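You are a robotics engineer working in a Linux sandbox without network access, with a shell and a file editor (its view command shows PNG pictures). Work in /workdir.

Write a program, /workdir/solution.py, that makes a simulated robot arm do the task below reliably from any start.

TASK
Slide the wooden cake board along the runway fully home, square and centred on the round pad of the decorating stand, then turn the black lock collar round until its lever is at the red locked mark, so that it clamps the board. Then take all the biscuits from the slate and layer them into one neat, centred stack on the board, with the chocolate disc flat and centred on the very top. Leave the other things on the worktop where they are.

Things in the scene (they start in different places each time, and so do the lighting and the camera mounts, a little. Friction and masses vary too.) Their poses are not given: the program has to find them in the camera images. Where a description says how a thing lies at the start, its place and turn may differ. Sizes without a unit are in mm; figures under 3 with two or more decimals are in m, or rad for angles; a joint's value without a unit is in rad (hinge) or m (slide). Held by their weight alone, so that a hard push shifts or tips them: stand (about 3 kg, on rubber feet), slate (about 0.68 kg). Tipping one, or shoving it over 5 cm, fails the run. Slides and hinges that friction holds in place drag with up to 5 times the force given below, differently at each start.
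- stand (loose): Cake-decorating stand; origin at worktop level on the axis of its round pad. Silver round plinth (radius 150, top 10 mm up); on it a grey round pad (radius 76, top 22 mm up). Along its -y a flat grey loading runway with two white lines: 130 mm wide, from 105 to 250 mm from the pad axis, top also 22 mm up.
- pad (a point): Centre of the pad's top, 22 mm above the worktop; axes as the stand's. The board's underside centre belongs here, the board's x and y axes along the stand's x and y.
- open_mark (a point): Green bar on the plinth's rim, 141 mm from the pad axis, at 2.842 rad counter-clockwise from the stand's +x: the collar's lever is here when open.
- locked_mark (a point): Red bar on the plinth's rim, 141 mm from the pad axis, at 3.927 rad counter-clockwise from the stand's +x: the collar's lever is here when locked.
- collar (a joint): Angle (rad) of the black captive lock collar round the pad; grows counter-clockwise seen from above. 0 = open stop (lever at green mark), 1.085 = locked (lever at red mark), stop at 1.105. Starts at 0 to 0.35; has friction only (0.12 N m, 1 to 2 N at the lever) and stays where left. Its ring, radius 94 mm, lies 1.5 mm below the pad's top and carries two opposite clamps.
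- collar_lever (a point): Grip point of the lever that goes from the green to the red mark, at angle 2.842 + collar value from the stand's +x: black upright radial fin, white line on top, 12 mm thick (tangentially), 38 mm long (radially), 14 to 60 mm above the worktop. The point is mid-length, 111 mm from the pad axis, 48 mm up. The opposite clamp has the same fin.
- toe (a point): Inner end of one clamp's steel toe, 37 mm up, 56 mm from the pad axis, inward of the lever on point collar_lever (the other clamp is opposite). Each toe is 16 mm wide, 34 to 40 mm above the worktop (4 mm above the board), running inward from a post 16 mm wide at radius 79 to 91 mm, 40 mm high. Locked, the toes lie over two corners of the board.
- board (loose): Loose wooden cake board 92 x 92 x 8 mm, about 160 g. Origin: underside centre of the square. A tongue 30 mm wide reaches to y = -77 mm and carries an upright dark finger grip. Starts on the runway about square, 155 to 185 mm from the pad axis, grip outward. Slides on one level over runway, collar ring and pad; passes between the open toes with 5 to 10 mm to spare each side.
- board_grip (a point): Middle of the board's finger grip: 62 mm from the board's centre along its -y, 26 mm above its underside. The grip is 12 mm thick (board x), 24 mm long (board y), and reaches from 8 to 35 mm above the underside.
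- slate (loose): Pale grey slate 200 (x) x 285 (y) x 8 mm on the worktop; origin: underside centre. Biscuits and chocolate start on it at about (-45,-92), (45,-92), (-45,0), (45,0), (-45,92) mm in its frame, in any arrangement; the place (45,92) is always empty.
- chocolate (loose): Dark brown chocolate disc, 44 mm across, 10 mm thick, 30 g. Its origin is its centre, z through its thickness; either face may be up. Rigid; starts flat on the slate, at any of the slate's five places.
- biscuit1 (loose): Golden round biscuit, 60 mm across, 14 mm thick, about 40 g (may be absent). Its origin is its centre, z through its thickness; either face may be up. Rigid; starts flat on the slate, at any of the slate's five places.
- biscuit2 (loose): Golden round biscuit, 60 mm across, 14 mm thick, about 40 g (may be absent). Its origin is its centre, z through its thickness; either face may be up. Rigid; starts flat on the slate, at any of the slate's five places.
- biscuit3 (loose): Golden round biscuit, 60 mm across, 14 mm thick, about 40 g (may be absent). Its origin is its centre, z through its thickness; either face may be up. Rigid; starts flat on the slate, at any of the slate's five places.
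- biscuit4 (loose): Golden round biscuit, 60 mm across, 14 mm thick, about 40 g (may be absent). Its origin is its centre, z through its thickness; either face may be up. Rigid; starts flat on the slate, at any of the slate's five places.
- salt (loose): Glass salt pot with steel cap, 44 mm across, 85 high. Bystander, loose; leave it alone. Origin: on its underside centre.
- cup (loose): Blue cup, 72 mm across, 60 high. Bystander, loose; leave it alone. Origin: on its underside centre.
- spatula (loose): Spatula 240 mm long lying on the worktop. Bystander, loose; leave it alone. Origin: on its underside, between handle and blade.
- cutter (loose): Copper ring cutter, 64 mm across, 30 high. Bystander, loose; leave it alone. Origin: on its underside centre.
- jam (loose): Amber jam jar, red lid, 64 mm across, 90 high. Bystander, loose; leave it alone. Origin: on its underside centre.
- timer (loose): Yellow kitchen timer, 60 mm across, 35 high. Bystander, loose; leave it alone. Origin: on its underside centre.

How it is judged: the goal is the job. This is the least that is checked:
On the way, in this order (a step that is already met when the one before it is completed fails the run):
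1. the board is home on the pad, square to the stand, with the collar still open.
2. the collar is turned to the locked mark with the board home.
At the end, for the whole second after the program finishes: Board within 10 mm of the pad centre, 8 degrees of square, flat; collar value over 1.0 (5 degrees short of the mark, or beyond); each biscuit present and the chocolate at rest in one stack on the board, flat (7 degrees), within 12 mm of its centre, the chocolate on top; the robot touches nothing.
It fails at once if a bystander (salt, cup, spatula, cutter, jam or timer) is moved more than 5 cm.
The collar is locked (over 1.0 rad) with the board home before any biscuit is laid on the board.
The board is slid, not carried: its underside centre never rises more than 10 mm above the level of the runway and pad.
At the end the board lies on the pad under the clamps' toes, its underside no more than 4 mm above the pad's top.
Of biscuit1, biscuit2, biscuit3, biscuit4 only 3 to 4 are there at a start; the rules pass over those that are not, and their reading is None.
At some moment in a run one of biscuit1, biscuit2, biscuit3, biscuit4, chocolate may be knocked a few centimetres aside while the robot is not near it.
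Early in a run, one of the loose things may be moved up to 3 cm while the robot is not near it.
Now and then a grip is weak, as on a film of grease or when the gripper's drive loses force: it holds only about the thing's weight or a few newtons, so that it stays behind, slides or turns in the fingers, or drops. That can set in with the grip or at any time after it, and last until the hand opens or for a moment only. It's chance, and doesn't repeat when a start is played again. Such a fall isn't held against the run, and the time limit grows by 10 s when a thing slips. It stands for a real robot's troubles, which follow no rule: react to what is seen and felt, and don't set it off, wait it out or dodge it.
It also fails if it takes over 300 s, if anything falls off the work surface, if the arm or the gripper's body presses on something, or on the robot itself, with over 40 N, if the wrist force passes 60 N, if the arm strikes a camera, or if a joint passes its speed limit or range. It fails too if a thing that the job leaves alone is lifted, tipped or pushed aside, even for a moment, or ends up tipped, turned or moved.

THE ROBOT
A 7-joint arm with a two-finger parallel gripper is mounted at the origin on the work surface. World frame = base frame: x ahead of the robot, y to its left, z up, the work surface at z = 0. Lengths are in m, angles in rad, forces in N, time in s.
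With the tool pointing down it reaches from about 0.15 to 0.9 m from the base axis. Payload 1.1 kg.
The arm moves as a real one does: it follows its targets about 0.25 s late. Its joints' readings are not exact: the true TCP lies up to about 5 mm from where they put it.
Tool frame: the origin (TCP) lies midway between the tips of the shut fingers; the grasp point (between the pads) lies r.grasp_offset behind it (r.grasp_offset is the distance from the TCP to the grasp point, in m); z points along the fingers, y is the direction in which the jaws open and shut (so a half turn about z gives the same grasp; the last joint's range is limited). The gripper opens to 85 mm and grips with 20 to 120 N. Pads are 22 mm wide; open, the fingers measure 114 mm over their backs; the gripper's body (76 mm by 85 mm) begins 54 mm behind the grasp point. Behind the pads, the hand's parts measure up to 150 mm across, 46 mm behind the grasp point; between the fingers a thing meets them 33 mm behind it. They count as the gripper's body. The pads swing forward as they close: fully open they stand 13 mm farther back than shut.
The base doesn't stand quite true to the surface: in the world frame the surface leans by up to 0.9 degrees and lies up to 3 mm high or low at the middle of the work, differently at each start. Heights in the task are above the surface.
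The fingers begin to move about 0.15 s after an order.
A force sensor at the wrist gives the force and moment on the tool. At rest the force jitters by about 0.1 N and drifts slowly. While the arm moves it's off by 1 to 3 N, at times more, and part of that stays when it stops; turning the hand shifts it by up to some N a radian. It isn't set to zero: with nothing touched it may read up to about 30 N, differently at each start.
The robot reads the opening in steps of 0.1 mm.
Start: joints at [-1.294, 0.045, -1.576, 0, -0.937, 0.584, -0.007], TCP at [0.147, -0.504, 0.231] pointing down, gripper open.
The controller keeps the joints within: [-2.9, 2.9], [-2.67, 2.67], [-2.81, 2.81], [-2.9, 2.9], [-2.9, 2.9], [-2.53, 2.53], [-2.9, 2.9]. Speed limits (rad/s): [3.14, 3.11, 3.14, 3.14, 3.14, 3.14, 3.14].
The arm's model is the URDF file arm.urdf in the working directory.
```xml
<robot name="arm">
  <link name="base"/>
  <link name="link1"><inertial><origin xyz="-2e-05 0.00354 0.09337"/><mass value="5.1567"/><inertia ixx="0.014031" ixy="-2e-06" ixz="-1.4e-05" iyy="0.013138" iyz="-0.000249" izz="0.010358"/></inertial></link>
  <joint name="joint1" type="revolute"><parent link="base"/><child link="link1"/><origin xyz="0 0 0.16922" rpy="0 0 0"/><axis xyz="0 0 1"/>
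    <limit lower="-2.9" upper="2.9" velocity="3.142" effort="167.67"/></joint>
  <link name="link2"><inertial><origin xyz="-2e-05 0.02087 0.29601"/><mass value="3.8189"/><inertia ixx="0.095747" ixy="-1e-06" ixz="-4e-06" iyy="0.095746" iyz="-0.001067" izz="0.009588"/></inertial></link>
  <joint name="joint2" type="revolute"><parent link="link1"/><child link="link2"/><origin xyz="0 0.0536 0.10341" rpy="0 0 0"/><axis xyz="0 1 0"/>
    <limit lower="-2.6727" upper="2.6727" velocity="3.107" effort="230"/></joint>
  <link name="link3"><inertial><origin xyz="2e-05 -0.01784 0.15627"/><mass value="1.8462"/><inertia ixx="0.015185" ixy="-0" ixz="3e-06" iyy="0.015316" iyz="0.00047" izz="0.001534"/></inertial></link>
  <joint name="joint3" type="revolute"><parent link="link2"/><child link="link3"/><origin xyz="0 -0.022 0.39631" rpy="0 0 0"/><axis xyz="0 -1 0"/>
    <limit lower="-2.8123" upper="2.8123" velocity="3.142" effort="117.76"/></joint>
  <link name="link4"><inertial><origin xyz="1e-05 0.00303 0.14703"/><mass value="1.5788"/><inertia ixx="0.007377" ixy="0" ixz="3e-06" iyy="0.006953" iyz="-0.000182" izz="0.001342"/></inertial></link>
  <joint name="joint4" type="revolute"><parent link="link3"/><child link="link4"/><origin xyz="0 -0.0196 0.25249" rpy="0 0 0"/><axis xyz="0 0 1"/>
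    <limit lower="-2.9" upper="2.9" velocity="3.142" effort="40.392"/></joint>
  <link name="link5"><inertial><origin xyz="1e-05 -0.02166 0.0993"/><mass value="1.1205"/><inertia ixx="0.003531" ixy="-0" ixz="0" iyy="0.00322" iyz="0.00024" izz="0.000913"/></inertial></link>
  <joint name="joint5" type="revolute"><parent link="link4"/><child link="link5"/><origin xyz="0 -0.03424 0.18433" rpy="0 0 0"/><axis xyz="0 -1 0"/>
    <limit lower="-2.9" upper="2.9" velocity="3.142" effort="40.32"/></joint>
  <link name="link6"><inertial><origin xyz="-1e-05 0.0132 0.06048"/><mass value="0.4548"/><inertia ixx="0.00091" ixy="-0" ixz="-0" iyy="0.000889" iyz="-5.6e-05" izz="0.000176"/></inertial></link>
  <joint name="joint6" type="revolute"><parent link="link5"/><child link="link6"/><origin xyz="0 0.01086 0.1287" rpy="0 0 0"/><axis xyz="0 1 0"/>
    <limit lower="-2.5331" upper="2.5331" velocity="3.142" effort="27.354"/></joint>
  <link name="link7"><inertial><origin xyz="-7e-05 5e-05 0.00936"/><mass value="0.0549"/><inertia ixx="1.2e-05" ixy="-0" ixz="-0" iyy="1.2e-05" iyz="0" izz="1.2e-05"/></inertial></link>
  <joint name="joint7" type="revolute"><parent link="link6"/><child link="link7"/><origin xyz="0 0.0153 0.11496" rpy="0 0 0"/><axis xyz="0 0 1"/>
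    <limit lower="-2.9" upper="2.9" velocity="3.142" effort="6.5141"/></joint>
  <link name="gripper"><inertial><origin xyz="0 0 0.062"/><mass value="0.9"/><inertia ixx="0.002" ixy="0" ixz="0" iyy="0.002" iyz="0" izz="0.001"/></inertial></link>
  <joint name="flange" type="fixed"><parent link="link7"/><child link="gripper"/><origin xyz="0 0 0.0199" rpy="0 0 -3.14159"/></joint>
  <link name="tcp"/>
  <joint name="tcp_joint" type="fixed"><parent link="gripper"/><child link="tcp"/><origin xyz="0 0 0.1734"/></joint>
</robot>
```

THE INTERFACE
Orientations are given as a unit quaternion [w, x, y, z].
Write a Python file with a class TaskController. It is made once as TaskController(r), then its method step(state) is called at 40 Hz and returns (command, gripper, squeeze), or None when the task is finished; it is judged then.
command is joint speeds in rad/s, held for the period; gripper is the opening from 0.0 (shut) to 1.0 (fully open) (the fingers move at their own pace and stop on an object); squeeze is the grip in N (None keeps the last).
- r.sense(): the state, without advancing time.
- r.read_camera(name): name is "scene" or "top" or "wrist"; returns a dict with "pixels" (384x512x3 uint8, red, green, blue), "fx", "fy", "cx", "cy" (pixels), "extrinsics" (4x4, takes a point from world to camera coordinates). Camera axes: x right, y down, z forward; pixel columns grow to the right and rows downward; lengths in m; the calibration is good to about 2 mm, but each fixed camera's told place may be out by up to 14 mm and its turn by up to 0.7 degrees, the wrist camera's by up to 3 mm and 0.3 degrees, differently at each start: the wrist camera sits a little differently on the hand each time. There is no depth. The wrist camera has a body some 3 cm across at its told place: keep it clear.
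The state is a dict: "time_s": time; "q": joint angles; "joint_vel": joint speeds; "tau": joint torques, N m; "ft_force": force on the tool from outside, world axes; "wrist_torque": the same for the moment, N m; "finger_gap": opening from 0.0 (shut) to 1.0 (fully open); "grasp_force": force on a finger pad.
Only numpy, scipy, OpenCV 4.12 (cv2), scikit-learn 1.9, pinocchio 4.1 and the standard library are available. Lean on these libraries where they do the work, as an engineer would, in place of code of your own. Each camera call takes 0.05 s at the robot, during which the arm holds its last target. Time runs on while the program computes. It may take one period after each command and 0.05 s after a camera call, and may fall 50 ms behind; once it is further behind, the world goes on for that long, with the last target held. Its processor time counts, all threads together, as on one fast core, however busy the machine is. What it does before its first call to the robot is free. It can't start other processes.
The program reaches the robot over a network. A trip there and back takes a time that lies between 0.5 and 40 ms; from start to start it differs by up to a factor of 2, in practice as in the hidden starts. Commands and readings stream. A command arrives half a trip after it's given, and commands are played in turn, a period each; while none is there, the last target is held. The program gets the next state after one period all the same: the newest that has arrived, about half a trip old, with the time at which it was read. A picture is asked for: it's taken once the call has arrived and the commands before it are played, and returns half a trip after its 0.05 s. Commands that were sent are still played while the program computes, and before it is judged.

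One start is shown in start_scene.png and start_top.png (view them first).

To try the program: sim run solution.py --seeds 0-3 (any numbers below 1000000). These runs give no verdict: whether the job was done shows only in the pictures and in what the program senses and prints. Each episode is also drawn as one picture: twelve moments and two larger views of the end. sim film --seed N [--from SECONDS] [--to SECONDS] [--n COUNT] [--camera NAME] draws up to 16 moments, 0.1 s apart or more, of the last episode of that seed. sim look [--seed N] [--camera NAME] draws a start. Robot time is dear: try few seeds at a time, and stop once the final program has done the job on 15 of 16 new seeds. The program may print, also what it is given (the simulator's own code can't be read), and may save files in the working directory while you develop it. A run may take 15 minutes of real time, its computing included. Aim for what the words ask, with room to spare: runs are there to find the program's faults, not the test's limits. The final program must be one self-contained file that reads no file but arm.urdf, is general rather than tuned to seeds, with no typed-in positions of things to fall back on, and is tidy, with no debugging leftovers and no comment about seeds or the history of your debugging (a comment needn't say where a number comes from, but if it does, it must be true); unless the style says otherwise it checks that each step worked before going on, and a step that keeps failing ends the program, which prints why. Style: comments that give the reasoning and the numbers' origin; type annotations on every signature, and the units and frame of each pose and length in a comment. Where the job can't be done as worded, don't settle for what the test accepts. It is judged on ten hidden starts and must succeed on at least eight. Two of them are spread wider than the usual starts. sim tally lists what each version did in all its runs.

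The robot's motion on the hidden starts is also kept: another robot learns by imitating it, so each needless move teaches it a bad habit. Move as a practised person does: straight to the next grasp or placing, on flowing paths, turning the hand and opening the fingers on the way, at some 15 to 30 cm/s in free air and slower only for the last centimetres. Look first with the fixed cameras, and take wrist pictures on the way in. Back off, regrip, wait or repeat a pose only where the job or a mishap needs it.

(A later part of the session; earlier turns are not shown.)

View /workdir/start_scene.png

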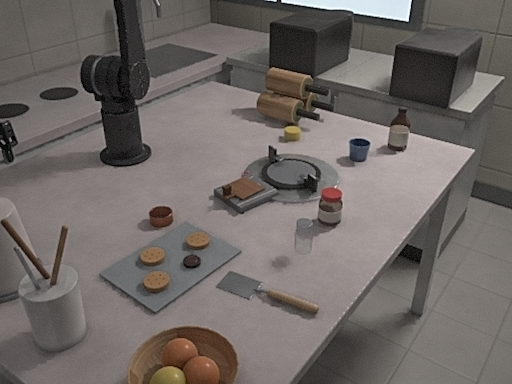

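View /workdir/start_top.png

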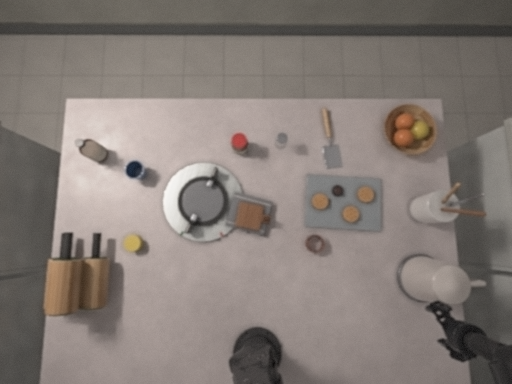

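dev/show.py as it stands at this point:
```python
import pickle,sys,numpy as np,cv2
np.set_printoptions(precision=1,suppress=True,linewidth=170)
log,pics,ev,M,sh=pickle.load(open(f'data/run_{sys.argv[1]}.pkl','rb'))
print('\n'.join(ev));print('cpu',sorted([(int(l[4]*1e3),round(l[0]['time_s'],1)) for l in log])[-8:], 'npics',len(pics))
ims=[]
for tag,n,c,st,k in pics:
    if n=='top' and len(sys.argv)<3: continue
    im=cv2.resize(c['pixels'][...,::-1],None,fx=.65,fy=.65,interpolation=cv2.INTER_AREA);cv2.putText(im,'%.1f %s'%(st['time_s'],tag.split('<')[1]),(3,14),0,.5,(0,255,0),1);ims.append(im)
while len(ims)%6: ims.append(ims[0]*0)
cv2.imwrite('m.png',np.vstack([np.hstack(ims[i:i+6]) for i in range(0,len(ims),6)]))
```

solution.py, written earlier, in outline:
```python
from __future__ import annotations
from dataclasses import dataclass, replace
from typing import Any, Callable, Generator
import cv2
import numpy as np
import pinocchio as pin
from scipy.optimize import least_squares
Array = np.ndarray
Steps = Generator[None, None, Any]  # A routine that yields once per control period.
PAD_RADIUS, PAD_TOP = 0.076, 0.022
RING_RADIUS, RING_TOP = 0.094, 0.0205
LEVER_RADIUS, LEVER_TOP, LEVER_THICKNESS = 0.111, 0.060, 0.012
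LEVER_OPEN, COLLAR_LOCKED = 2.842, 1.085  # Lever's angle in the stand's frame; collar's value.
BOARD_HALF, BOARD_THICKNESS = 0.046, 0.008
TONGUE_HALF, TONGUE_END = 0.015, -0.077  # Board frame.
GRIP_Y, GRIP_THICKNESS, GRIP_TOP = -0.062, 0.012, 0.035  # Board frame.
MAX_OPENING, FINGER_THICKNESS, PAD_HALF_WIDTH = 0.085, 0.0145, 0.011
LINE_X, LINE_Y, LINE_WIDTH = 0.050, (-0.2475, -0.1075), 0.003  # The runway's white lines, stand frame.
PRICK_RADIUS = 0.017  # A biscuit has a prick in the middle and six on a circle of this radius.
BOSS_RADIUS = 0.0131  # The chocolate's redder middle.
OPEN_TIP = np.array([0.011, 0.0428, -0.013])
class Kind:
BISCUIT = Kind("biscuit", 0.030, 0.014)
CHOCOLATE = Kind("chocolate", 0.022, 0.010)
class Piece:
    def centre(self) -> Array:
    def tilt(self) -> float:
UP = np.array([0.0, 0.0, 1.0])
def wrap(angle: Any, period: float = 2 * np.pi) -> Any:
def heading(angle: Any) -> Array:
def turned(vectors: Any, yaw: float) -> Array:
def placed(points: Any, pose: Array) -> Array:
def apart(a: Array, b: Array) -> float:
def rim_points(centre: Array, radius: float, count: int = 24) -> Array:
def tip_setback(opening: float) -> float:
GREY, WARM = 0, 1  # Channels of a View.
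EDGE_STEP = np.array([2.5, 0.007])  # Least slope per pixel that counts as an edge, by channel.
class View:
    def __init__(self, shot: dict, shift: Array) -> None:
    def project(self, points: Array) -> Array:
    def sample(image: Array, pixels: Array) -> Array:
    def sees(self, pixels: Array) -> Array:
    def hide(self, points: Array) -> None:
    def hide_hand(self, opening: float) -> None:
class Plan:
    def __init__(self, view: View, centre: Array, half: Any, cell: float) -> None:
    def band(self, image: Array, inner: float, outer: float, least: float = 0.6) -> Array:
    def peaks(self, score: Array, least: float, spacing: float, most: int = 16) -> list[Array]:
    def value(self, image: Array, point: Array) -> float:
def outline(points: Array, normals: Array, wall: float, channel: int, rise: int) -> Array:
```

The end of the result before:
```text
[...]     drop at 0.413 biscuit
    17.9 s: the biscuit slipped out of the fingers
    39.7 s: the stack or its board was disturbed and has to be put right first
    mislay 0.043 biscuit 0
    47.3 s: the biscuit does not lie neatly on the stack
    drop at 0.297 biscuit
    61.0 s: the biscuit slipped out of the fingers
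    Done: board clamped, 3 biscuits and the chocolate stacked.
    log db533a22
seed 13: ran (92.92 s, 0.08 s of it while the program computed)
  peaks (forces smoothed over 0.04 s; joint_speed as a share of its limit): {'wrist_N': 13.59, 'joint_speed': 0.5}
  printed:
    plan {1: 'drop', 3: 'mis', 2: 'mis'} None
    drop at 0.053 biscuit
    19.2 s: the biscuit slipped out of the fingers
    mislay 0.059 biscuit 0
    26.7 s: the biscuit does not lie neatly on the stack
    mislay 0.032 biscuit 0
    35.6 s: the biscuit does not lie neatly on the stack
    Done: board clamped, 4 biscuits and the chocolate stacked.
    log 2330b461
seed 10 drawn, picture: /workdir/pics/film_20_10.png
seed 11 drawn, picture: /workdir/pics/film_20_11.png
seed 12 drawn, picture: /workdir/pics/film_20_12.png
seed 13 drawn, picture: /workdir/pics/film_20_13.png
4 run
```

```bash
cd /workdir; cat > dev/ends.py <<'E'
import sys,cv2,numpy as np
ims=[]
for f in sys.argv[1:]:
    im=cv2.imread(f);im=cv2.resize(im[675:],None,fx=.55,fy=.55,interpolation=cv2.INTER_AREA);cv2.putText(im,f.split('_')[-1][:-4],(250,25),0,.8,(0,255,0),2);ims.append(im)
while len(ims)%3: ims.append(ims[0]*0)
cv2.imwrite('e.png',np.vstack([np.hstack(ims[i:i+3]) for i in range(0,len(ims),3)]))
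E
python3 dev/ends.py pics/film_20_1*.png; for k in 751d83de 734ab1ed db533a22 2330b461; do echo == $k;python3 dev/show.py $k | sed 's/np.float64//g' | cut -c1-150 | grep -E "measure|stack|held|descend 0.0[1-9]|descend 0.0 False|collar"; done
```

View /workdir/e.png

View /workdir/m.png

```text
== 751d83de
8.97 collar True 0.082 0.164
13.37 collar True 1.09 1.092
14.95 measure biscuit False [573.6, -116.7, 24.9] ([575.2, -113.7, 22.9], (0.6))
18.77 held [0.3, -0.0, -13.3] None
18.77 stack True 0 [([20.8, -91.8, 18.2], (9.8))]
18.90 measure biscuit False [506.6, 241.1, 24.7] ([522.0, 189.8, 41.8], (12.2))
21.48 descend 0.014 True [520.5, 190.0, 27.2, 124.0] err [0.6, 0.1, 1.2, 0.0] dF [ 0.3 -0.9 -0.2]
23.43 held [-0.7, 0.0, -13.7] ([-0.9, 1.0, -13.3], (12.0))
23.43 stack True 0 []
25.91 descend 0.014 True [498.8, 280.2, 38.6, 94.0] err [0.6, 0.2, 1.2, 0.0] dF [-0.1  0.   0. ]
26.88 stack True 1 [([1.3, 1.0, 22.8], (0.5))]
28.57 measure biscuit False [510.2, -211.9, 24.9] ([510.2, -211.9, 22.4], (1.0))
32.59 held [-0.7, -0.0, -13.2] ([-0.5, 0.1, -13.1], (0.7))
32.59 stack True 1 [([1.0, 1.1, 22.9], (2.0))]
34.89 stack True 2 [([2.1, 0.4, 37.6], (1.4))]
36.62 measure biscuit False [568.4, -216.6, 24.9] ([568.4, -216.6, 22.1], (0.3))
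40.67 held [0.4, -0.0, -13.2] ([0.2, 0.1, -12.5], (0.6))
40.67 stack True 2 [([1.9, 0.3, 37.3], (3.0))]
42.21 stack False 2 [([-33.3, 27.2, 56.1], (0.7))]
43.81 stack True 2 [([-81.1, 41.5, 16.1], (5.1)), ([3.3, 0.3, 38.2], (1.3))]
44.28 measure biscuit False [464.7, 306.0, 80.4] ([417.5, 321.7, 39.3], (3.8))
47.22 descend 0.014 True [417.9, 321.5, 24.5, 9.1] err [0.6, 0.3, 1.2, 0.0] dF [ 0.1  0.5 -1.1]
49.12 held [-1.0, -0.0, -13.9] ([-1.4, -0.3, -13.3], (5.6))
49.12 stack True 2 [([2.8, -0.1, 37.7], (3.4))]
50.92 descend 0.0 False [501.1, 280.1, 62.0, 39.0] err [1.5, 0.8, 2.2, 0.0] dF [-0.1  0.4  6. ]
51.84 stack True 3 [([2.0, 0.3, 51.1], (0.6))]
53.79 measure chocolate False [501.8, -282.0, 24.9] ([501.8, -282.0, 17.9], (0.0))
57.40 measure chocolate False [502.2, 27.1, 24.2] ([500.6, -31.5, 9.0], (0.0))
60.33 descend 0.032 False [500.6, -31.5, -16.8, 90.4] err [0.7, -0.1, 13.7, 0.0] dF [-0.7 -0.2 10.7]
63.17 held [0.3, 0.0, -8.0] ([0.1, 0.0, -8.4], (0.0))
63.17 stack True 3 [([2.5, 0.6, 50.9], (1.0))]
== 734ab1ed
8.80 collar True 0.296 0.168
13.18 collar True 1.092 1.084
14.66 measure biscuit False [525.3, -255.5, 18.5] ([528.4, -287.3, 19.7], (0.5))
18.79 held [0.4, -0.0, -13.2] ([2.8, -0.0, -13.2], (0.9))
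18.79 stack True 0 []
20.34 descend 0.0 False [605.1, 200.9, 25.0, 81.0] err [1.2, 0.4, 2.1, -0.0] dF [-0.9 -0.9  6.4]
21.32 stack True 1 [([2.5, 1.2, 22.7], (1.1))]
23.15 measure biscuit False [435.2, -328.4, 18.5] ([435.2, -328.4, 19.2], (1.1))
27.28 measure biscuit False [568.5, 88.8, 18.0] None
28.31 measure biscuit True [568.5, 88.8, 18.0] ([479.9, 17.2, 9.8], (2.1))
31.17 descend 0.014 True [480.1, 17.1, -4.9, 72.8] err [0.7, -0.4, 1.1, -0.0] dF [ 0.   0.1 -0.1]
32.19 measure biscuit False [475.2, 16.9, 18.0] ([476.0, 17.3, 12.8], (0.5))
34.39 descend 0.014 True [476.1, 17.3, -2.0, 55.1] err [0.7, 0.1, 1.1, 0.0] dF [ 0.1  0.5 -1. ]
36.19 held [-0.4, -0.0, -14.0] ([-0.8, -0.1, -11.0], (0.7))
36.19 stack False 1 []
37.50 held [-0.8, -0.1, -11.0] ([-0.6, -0.1, -11.3], (0.8))
37.50 stack True 1 [([2.7, 1.7, 23.3], (1.6))]
40.23 stack True 2 [([1.7, -0.8, 38.0], (1.8))]
42.23 measure biscuit False [510.3, -374.7, 18.5] ([510.3, -374.7, 19.5], (1.3))
46.54 held [0.9, -0.0, -13.1] ([3.6, -0.0, -14.0], (0.8))
46.54 stack False 2 []
47.82 held [3.6, -0.0, -14.0] ([3.3, -0.1, -13.4], (1.1))
47.82 stack True 2 [([1.8, -0.8, 38.4], (4.0))]
49.45 stack False 2 [([4.3, -26.9, 57.0], (0.5))]
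50.71 stack False 2 [([4.2, -29.7, 51.3], (1.6))]
51.21 measure biscuit False [609.0, 173.1, 68.7] ([608.9, 172.1, 67.9], (0.3))
53.31 descend 0.014 True [608.9, 172.1, 53.2, 78.2] err [0.6, 0.1, 1.3, -0.0] dF [ 0.7 -0.6 -0.2]
54.71 held [-0.2, -0.0, -13.9] ([0.4, -0.0, -14.2], (0.6))
54.71 stack True 2 [([1.8, -1.3, 38.0], (2.2))]
57.42 stack True 3 [([1.6, -0.1, 51.4], (1.0))]
59.67 measure biscuit False [534.3, -450.6, 18.5] ([534.3, -450.6, 22.9], (0.8))
64.28 held [0.5, -0.0, -13.2] ([2.0, -0.0, -11.2], (1.0))
64.28 stack False 3 []
65.53 held [2.0, -0.0, -11.2] ([2.1, -0.0, -11.4], (0.9))
65.53 stack True 3 [([1.7, 0.1, 51.0], (1.4))]
68.14 stack True 4 [([1.6, 0.0, 65.4], (2.0))]
70.49 measure chocolate False [398.3, -439.0, 18.5] ([398.3, -439.0, 16.5], (0.0))
75.25 held [0.6, -0.0, -6.3] ([1.3, -0.2, -6.0], (0.0))
75.25 stack False 4 []
76.50 held [1.3, -0.2, -6.0] ([1.0, -0.2, -5.7], (0.0))
76.50 stack True 4 [([1.6, 0.1, 64.3], (3.3))]
== db533a22
8.74 collar True 0.258 0.244
13.00 collar True 1.094 1.084
14.58 measure biscuit False [464.4, -250.2, 22.4] ([434.5, -245.4, 24.2], (0.5))
17.91 measure biscuit False [511.7, -52.5, 22.7] ([490.0, -118.5, 16.1], (0.7))
20.46 descend 0.014 True [490.1, -118.5, 1.3, 73.2] err [0.7, -0.1, 1.1, -0.0] dF [ 0.1  0.  -0.2]
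22.66 held [-0.0, -0.0, -13.9] ([-0.7, -0.1, -12.7], (0.6))
22.66 stack True 0 []
24.14 descend 0.0 False [610.5, 199.2, 29.5, 69.0] err [1.1, 0.0, 2.3, 0.0] dF [-1.3 -1.2  6.1]
25.12 stack True 1 [([1.8, -0.2, 23.5], (0.4))]
27.05 measure biscuit False [384.2, -324.9, 22.4] ([384.2, -324.9, 23.7], (0.7))
31.45 held [0.3, -0.0, -13.4] ([0.0, -0.1, -13.1], (0.5))
31.45 stack False 0 [([24.5, -11.7, 23.5], (1.5))]
36.08 descend 0.014 True [384.2, -325.0, 9.6, 66.6] err [0.5, -0.4, 1.2, -0.0] dF [0.3 0.9 0.5]
39.70 stack False 0 [([24.4, -11.9, 23.7], (0.8))]
40.26 measure biscuit False [634.3, 187.2, 44.9] ([634.4, 187.6, 46.1], (1.6))
42.38 descend 0.014 True [634.6, 187.7, 31.3, 57.8] err [0.6, 0.2, 1.3, 0.0] dF [ 0.7  0.6 -0.1]
44.11 held [-0.7, -0.0, -13.8] ([-1.1, -0.1, -12.4], (0.6))
44.11 stack True 0 []
45.92 stack False 1 [([-41.4, 3.6, 56.1], (0.8))]
47.27 stack False 0 [([-40.4, 4.8, 28.0], (10.4))]
47.83 measure biscuit False [569.4, 203.7, 49.2] ([569.2, 203.2, 48.3], (11.4))
49.95 descend 0.014 True [568.5, 202.1, 33.7, 57.9] err [0.6, 0.2, 1.2, 0.0] dF [ 0.2 -0.2  0.4]
51.55 held [0.9, -0.0, -13.8] ([0.6, -0.1, -14.2], (10.2))
51.55 stack True 0 []
54.02 descend 0.014 True [610.9, 199.1, 33.5, 57.9] err [0.6, 0.1, 1.4, -0.0] dF [-0.  -0.3  0.9]
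55.01 stack True 1 [([0.5, -0.3, 23.1], (1.3))]
56.96 measure biscuit False [384.1, -325.1, 22.4] ([384.1, -325.1, 23.8], (0.7))
60.97 measure biscuit False [552.9, 64.6, 21.7] ([522.0, 0.4, 36.8], (1.2))
63.47 descend 0.014 True [522.1, 0.3, 22.1, 66.7] err [0.6, 0.0, 1.2, -0.0] dF [-0.4  0.4  0.1]
65.19 held [-0.3, -0.0, -13.9] ([-0.5, -0.2, -13.6], (0.8))
65.19 stack True 1 [([0.7, -0.1, 23.5], (0.5))]
67.53 stack True 2 [([1.4, -0.2, 36.7], (1.2))]
69.78 measure biscuit False [460.6, -435.4, 22.4] ([461.5, -435.6, 25.5], (0.8))
74.33 held [0.6, -0.0, -13.2] ([0.7, -0.0, -13.0], (0.3))
74.33 stack True 2 [([1.5, -0.0, 37.5], (2.8))]
76.61 stack True 3 [([1.4, -0.1, 51.7], (1.1))]
78.54 measure chocolate False [475.7, -347.0, 22.4] ([475.7, -347.0, 21.1], (0.0))
82.79 held [0.4, -0.0, -6.2] ([0.1, -0.0, -5.5], (0.0))
82.79 stack True 3 [([1.4, -0.1, 52.0], (2.3))]
== 2330b461
9.10 collar True 0.087 0.14
13.48 collar True 1.089 1.084
14.86 measure biscuit False [515.2, -292.9, 22.3] ([516.9, -291.9, 21.7], (0.7))
18.64 held [0.3, -0.0, -13.2] ([0.2, -0.0, -9.5], (0.4))
18.64 stack True 0 []
19.24 measure biscuit False [561.8, 106.8, 22.0] ([563.9, 98.8, 45.0], (0.9))
21.73 descend 0.014 True [563.8, 98.8, 30.3, 84.0] err [0.6, 0.1, 1.2, 0.0] dF [-0.5 -0.2 -1.3]
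23.32 held [-0.2, -0.0, -13.9] ([-0.5, 0.0, -13.5], (0.5))
23.32 stack True 0 []
25.31 stack False 1 [([61.2, -0.2, 57.5], (0.5))]
26.73 stack False 1 [([78.8, 1.5, 16.3], (5.2))]
27.81 measure biscuit False [635.8, 110.6, 37.4] ([637.5, 109.4, 36.7], (5.0))
29.97 descend 0.014 True [636.9, 109.7, 21.9, -4.7] err [0.6, 0.0, 1.3, 0.0] dF [-0.3  0.2 -0. ]
32.09 held [-0.1, 0.0, -13.9] ([-0.6, 0.0, -13.0], (4.6))
32.09 stack True 0 []
34.10 stack False 1 [([13.1, 29.5, 56.9], (4.5))]
35.62 stack False 0 [([10.7, 27.6, 28.8], (9.8))]
36.16 measure biscuit False [566.0, 136.4, 49.8] ([566.1, 136.3, 50.1], (10.3))
38.28 descend 0.014 True [567.1, 137.2, 35.4, 65.3] err [0.6, 0.1, 1.2, 0.0] dF [-0.  -1.2 -0.8]
40.08 held [-1.5, -0.0, -13.8] ([-2.3, -0.5, -12.9], (10.1))
40.08 stack True 0 []
42.57 descend 0.014 True [557.0, 109.6, 35.3, 65.3] err [0.6, 0.1, 1.2, 0.0] dF [0.  0.1 0.2]
43.54 stack True 1 [([2.4, 0.3, 23.3], (0.6))]
45.20 measure biscuit False [459.6, -365.7, 22.3] ([459.6, -365.7, 21.4], (0.7))
49.15 held [0.5, -0.0, -13.2] ([0.1, 0.0, -13.0], (0.6))
49.15 stack True 1 [([2.5, 1.0, 23.4], (5.9))]
51.46 stack True 2 [([1.9, -0.4, 37.6], (0.7))]
53.43 measure biscuit False [436.6, -453.0, 22.3] ([436.6, -453.0, 22.2], (0.6))
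57.72 held [0.5, -0.0, -13.2] ([-0.2, -0.0, -12.2], (0.5))
57.72 stack True 2 [([1.9, -0.1, 37.2], (2.4))]
59.92 stack True 3 [([1.8, -0.4, 51.7], (0.8))]
61.92 measure biscuit False [537.0, -467.8, 22.3] ([537.0, -467.8, 20.9], (1.0))
66.26 held [0.6, -0.0, -13.0] ([-0.1, -0.0, -12.3], (0.5))
66.26 stack True 2 [([1.9, 0.3, 38.1], (2.9))]
68.62 stack True 3 [([1.8, -0.1, 52.0], (1.3))]
69.52 stack True 3 [([1.7, -0.5, 51.2], (0.3))]
75.56 measure biscuit False [557.5, 227.7, 22.3] ([557.5, 227.7, 31.8], (10.7))
77.73 descend 0.014 True [557.8, 226.4, 17.2, 85.3] err [0.6, 0.1, 1.2, 0.0] dF [0.7 0.2 0.4]
79.96 held [0.9, -0.0, -13.8] ([0.8, -0.1, -12.9], (11.6))
79.96 stack True 3 [([1.7, -0.8, 51.0], (3.8))]
82.37 descend 0.014 True [555.8, 109.7, 78.8, 85.3] err [0.5, 0.2, 1.2, -0.0] dF [ 0.1 -0.1  0.1]
83.29 stack True 4 [([1.0, -0.5, 65.3], (0.2))]
84.94 measure chocolate False [562.4, -381.7, 22.3] ([562.4, -381.7, 17.1], (0.0))
89.08 held [0.6, -0.0, -6.2] ([0.1, 0.1, -5.7], (0.0))
89.08 stack True 4 [([1.0, -0.4, 65.1], (0.5))]
```

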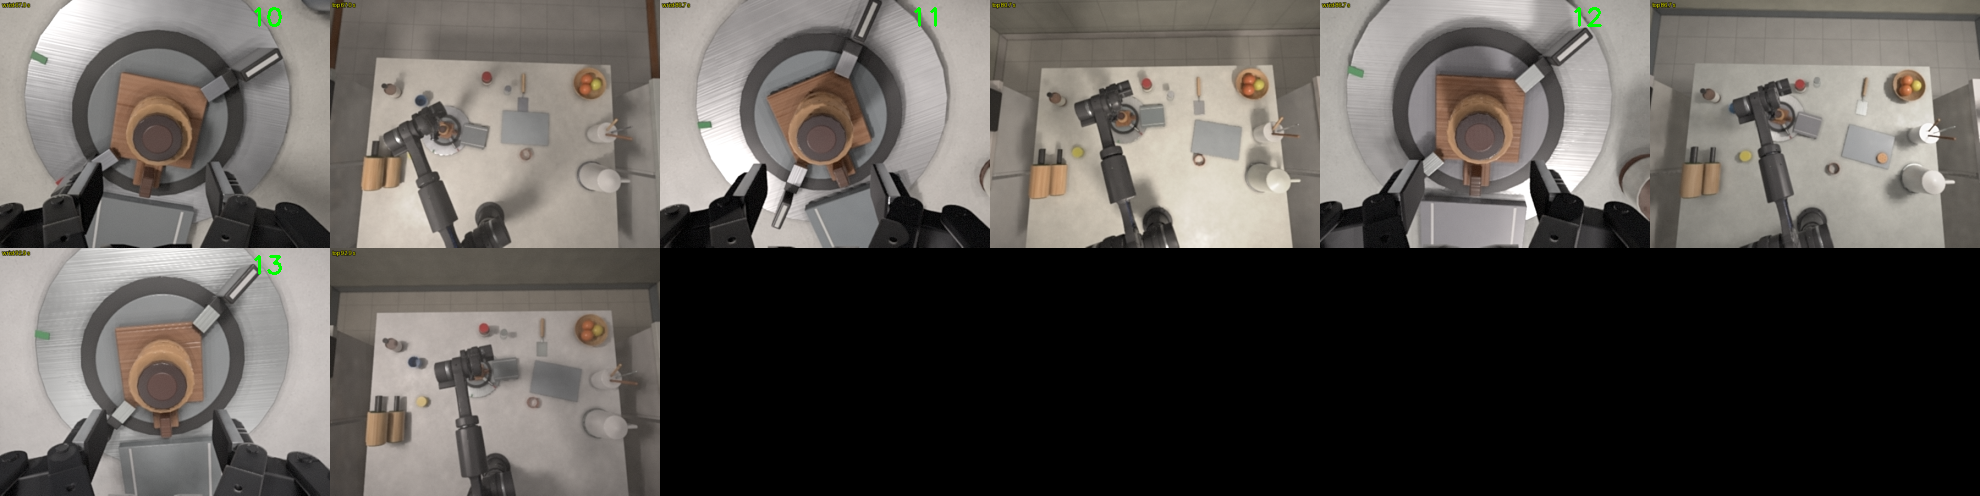

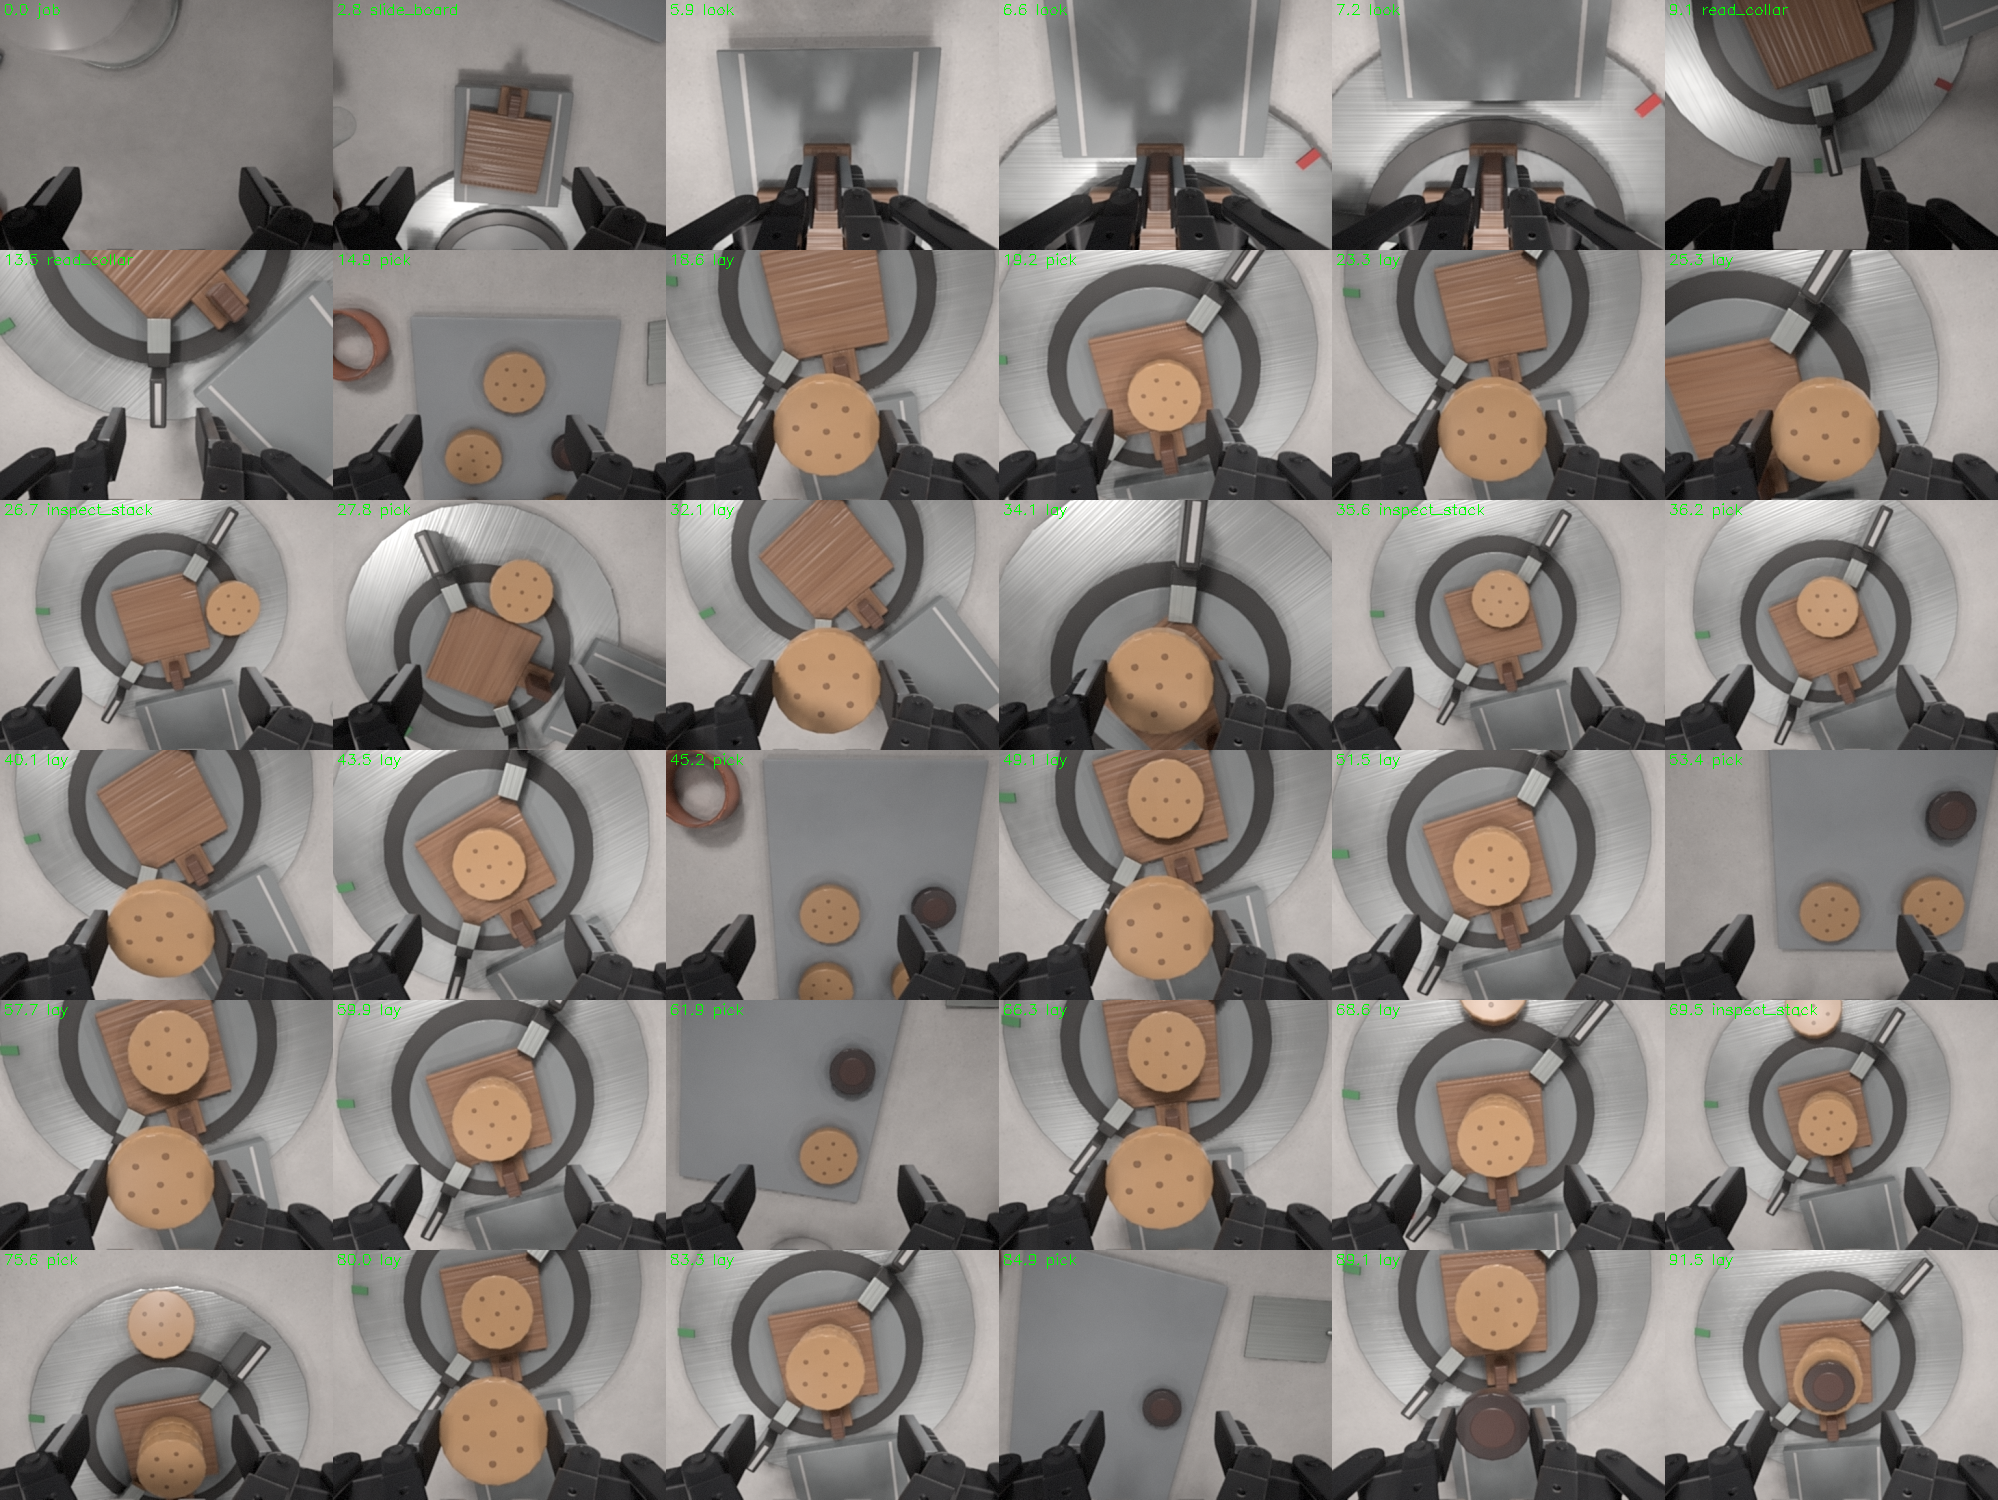

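```bash
cd /workdir; python3 dev/show.py db533a22 | grep loose; python3 - <<'E'
import pickle,sys;sys.path.insert(0,'.')
from solution import *
np.set_printoptions(precision=3,suppress=True)
log,pics,ev,M,sh=pickle.load(open('data/run_db533a22.pkl','rb'))
v=View(pics[1][2],np.zeros(3));p=Plan(v,np.array([.45,0,.022]),(.42,.66),.004);print([b.top for b in spot_biscuits(p)])
for k in('db533a22','734ab1ed','751d83de'):
  log,pics,ev,M,sh=pickle.load(open(f'data/run_{k}.pkl','rb'));P=Path(log[0][0]['q'])
  print(k,sh*1e3,[round(1e3*float(np.linalg.norm((np.linalg.inv(c['extrinsics'])@M)[:3,3]-P.tool(st['q'])[:3,3]))) for t,n,c,st,_ in pics if n=='wrist'])
E
python3 dev/show.py 734ab1ed > /dev/null
```

View /workdir/m.png

```text
0.16 loose [('b', [430.0, -232.0]), ('b', [362.0, -392.0]), ('b', [382.0, -308.0]), ('c', [474.0, -332.0])]
12.40 loose [('b', [464.4, -250.2]), ('b', [396.4, -410.2]), ('b', [416.4, -326.2]), ('c', [508.4, -346.2])]
24.27 loose [('b', [396.4, -410.2]), ('b', [416.4, -326.2]), ('c', [508.4, -350.2])]
45.92 loose [('b', [364.2, -408.9]), ('b', [384.2, -324.9]), ('b', [460.2, -436.9]), ('c', [476.2, -344.9])]
54.16 loose [('b', [364.2, -408.9]), ('b', [384.2, -324.9]), ('c', [476.2, -348.9])]
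66.70 loose [('b', [364.1, -409.1]), ('b', [460.1, -437.1]), ('c', [476.1, -349.1])]
75.78 loose [('b', [364.6, -407.4]), ('c', [476.6, -347.4])]
[array([ 0.43 , -0.232,  0.022]), array([ 0.362, -0.392,  0.022]), array([ 0.382, -0.308,  0.022])]
db533a22 [ 0.484 -0.592  2.379] [0, 0, 0, 0, 0, 1, 0, 0, 0, 2, 0, 0, 0, 0, 0, 0, 0, 0, 0, 0, 0, 0, 0, 0, 0, 0, 0, 2, 0, 0, 0]
734ab1ed [-0.701 -3.076 -1.104] [0, 0, 1, 0, 0, 0, 0, 2, 0, 0, 0, 0, 0, 0, 0, 0, 0, 0, 0, 0, 0, 0, 0, 0, 1, 0, 2, 0, 0, 2, 0, 0, 0]
751d83de [ 2.054 -2.343 -1.394] [0, 0, 0, 0, 0, 0, 1, 0, 0, 0, 0, 0, 0, 0, 1, 0, 0, 0, 0, 0, 0, 0, 2, 0, 0, 0]
```

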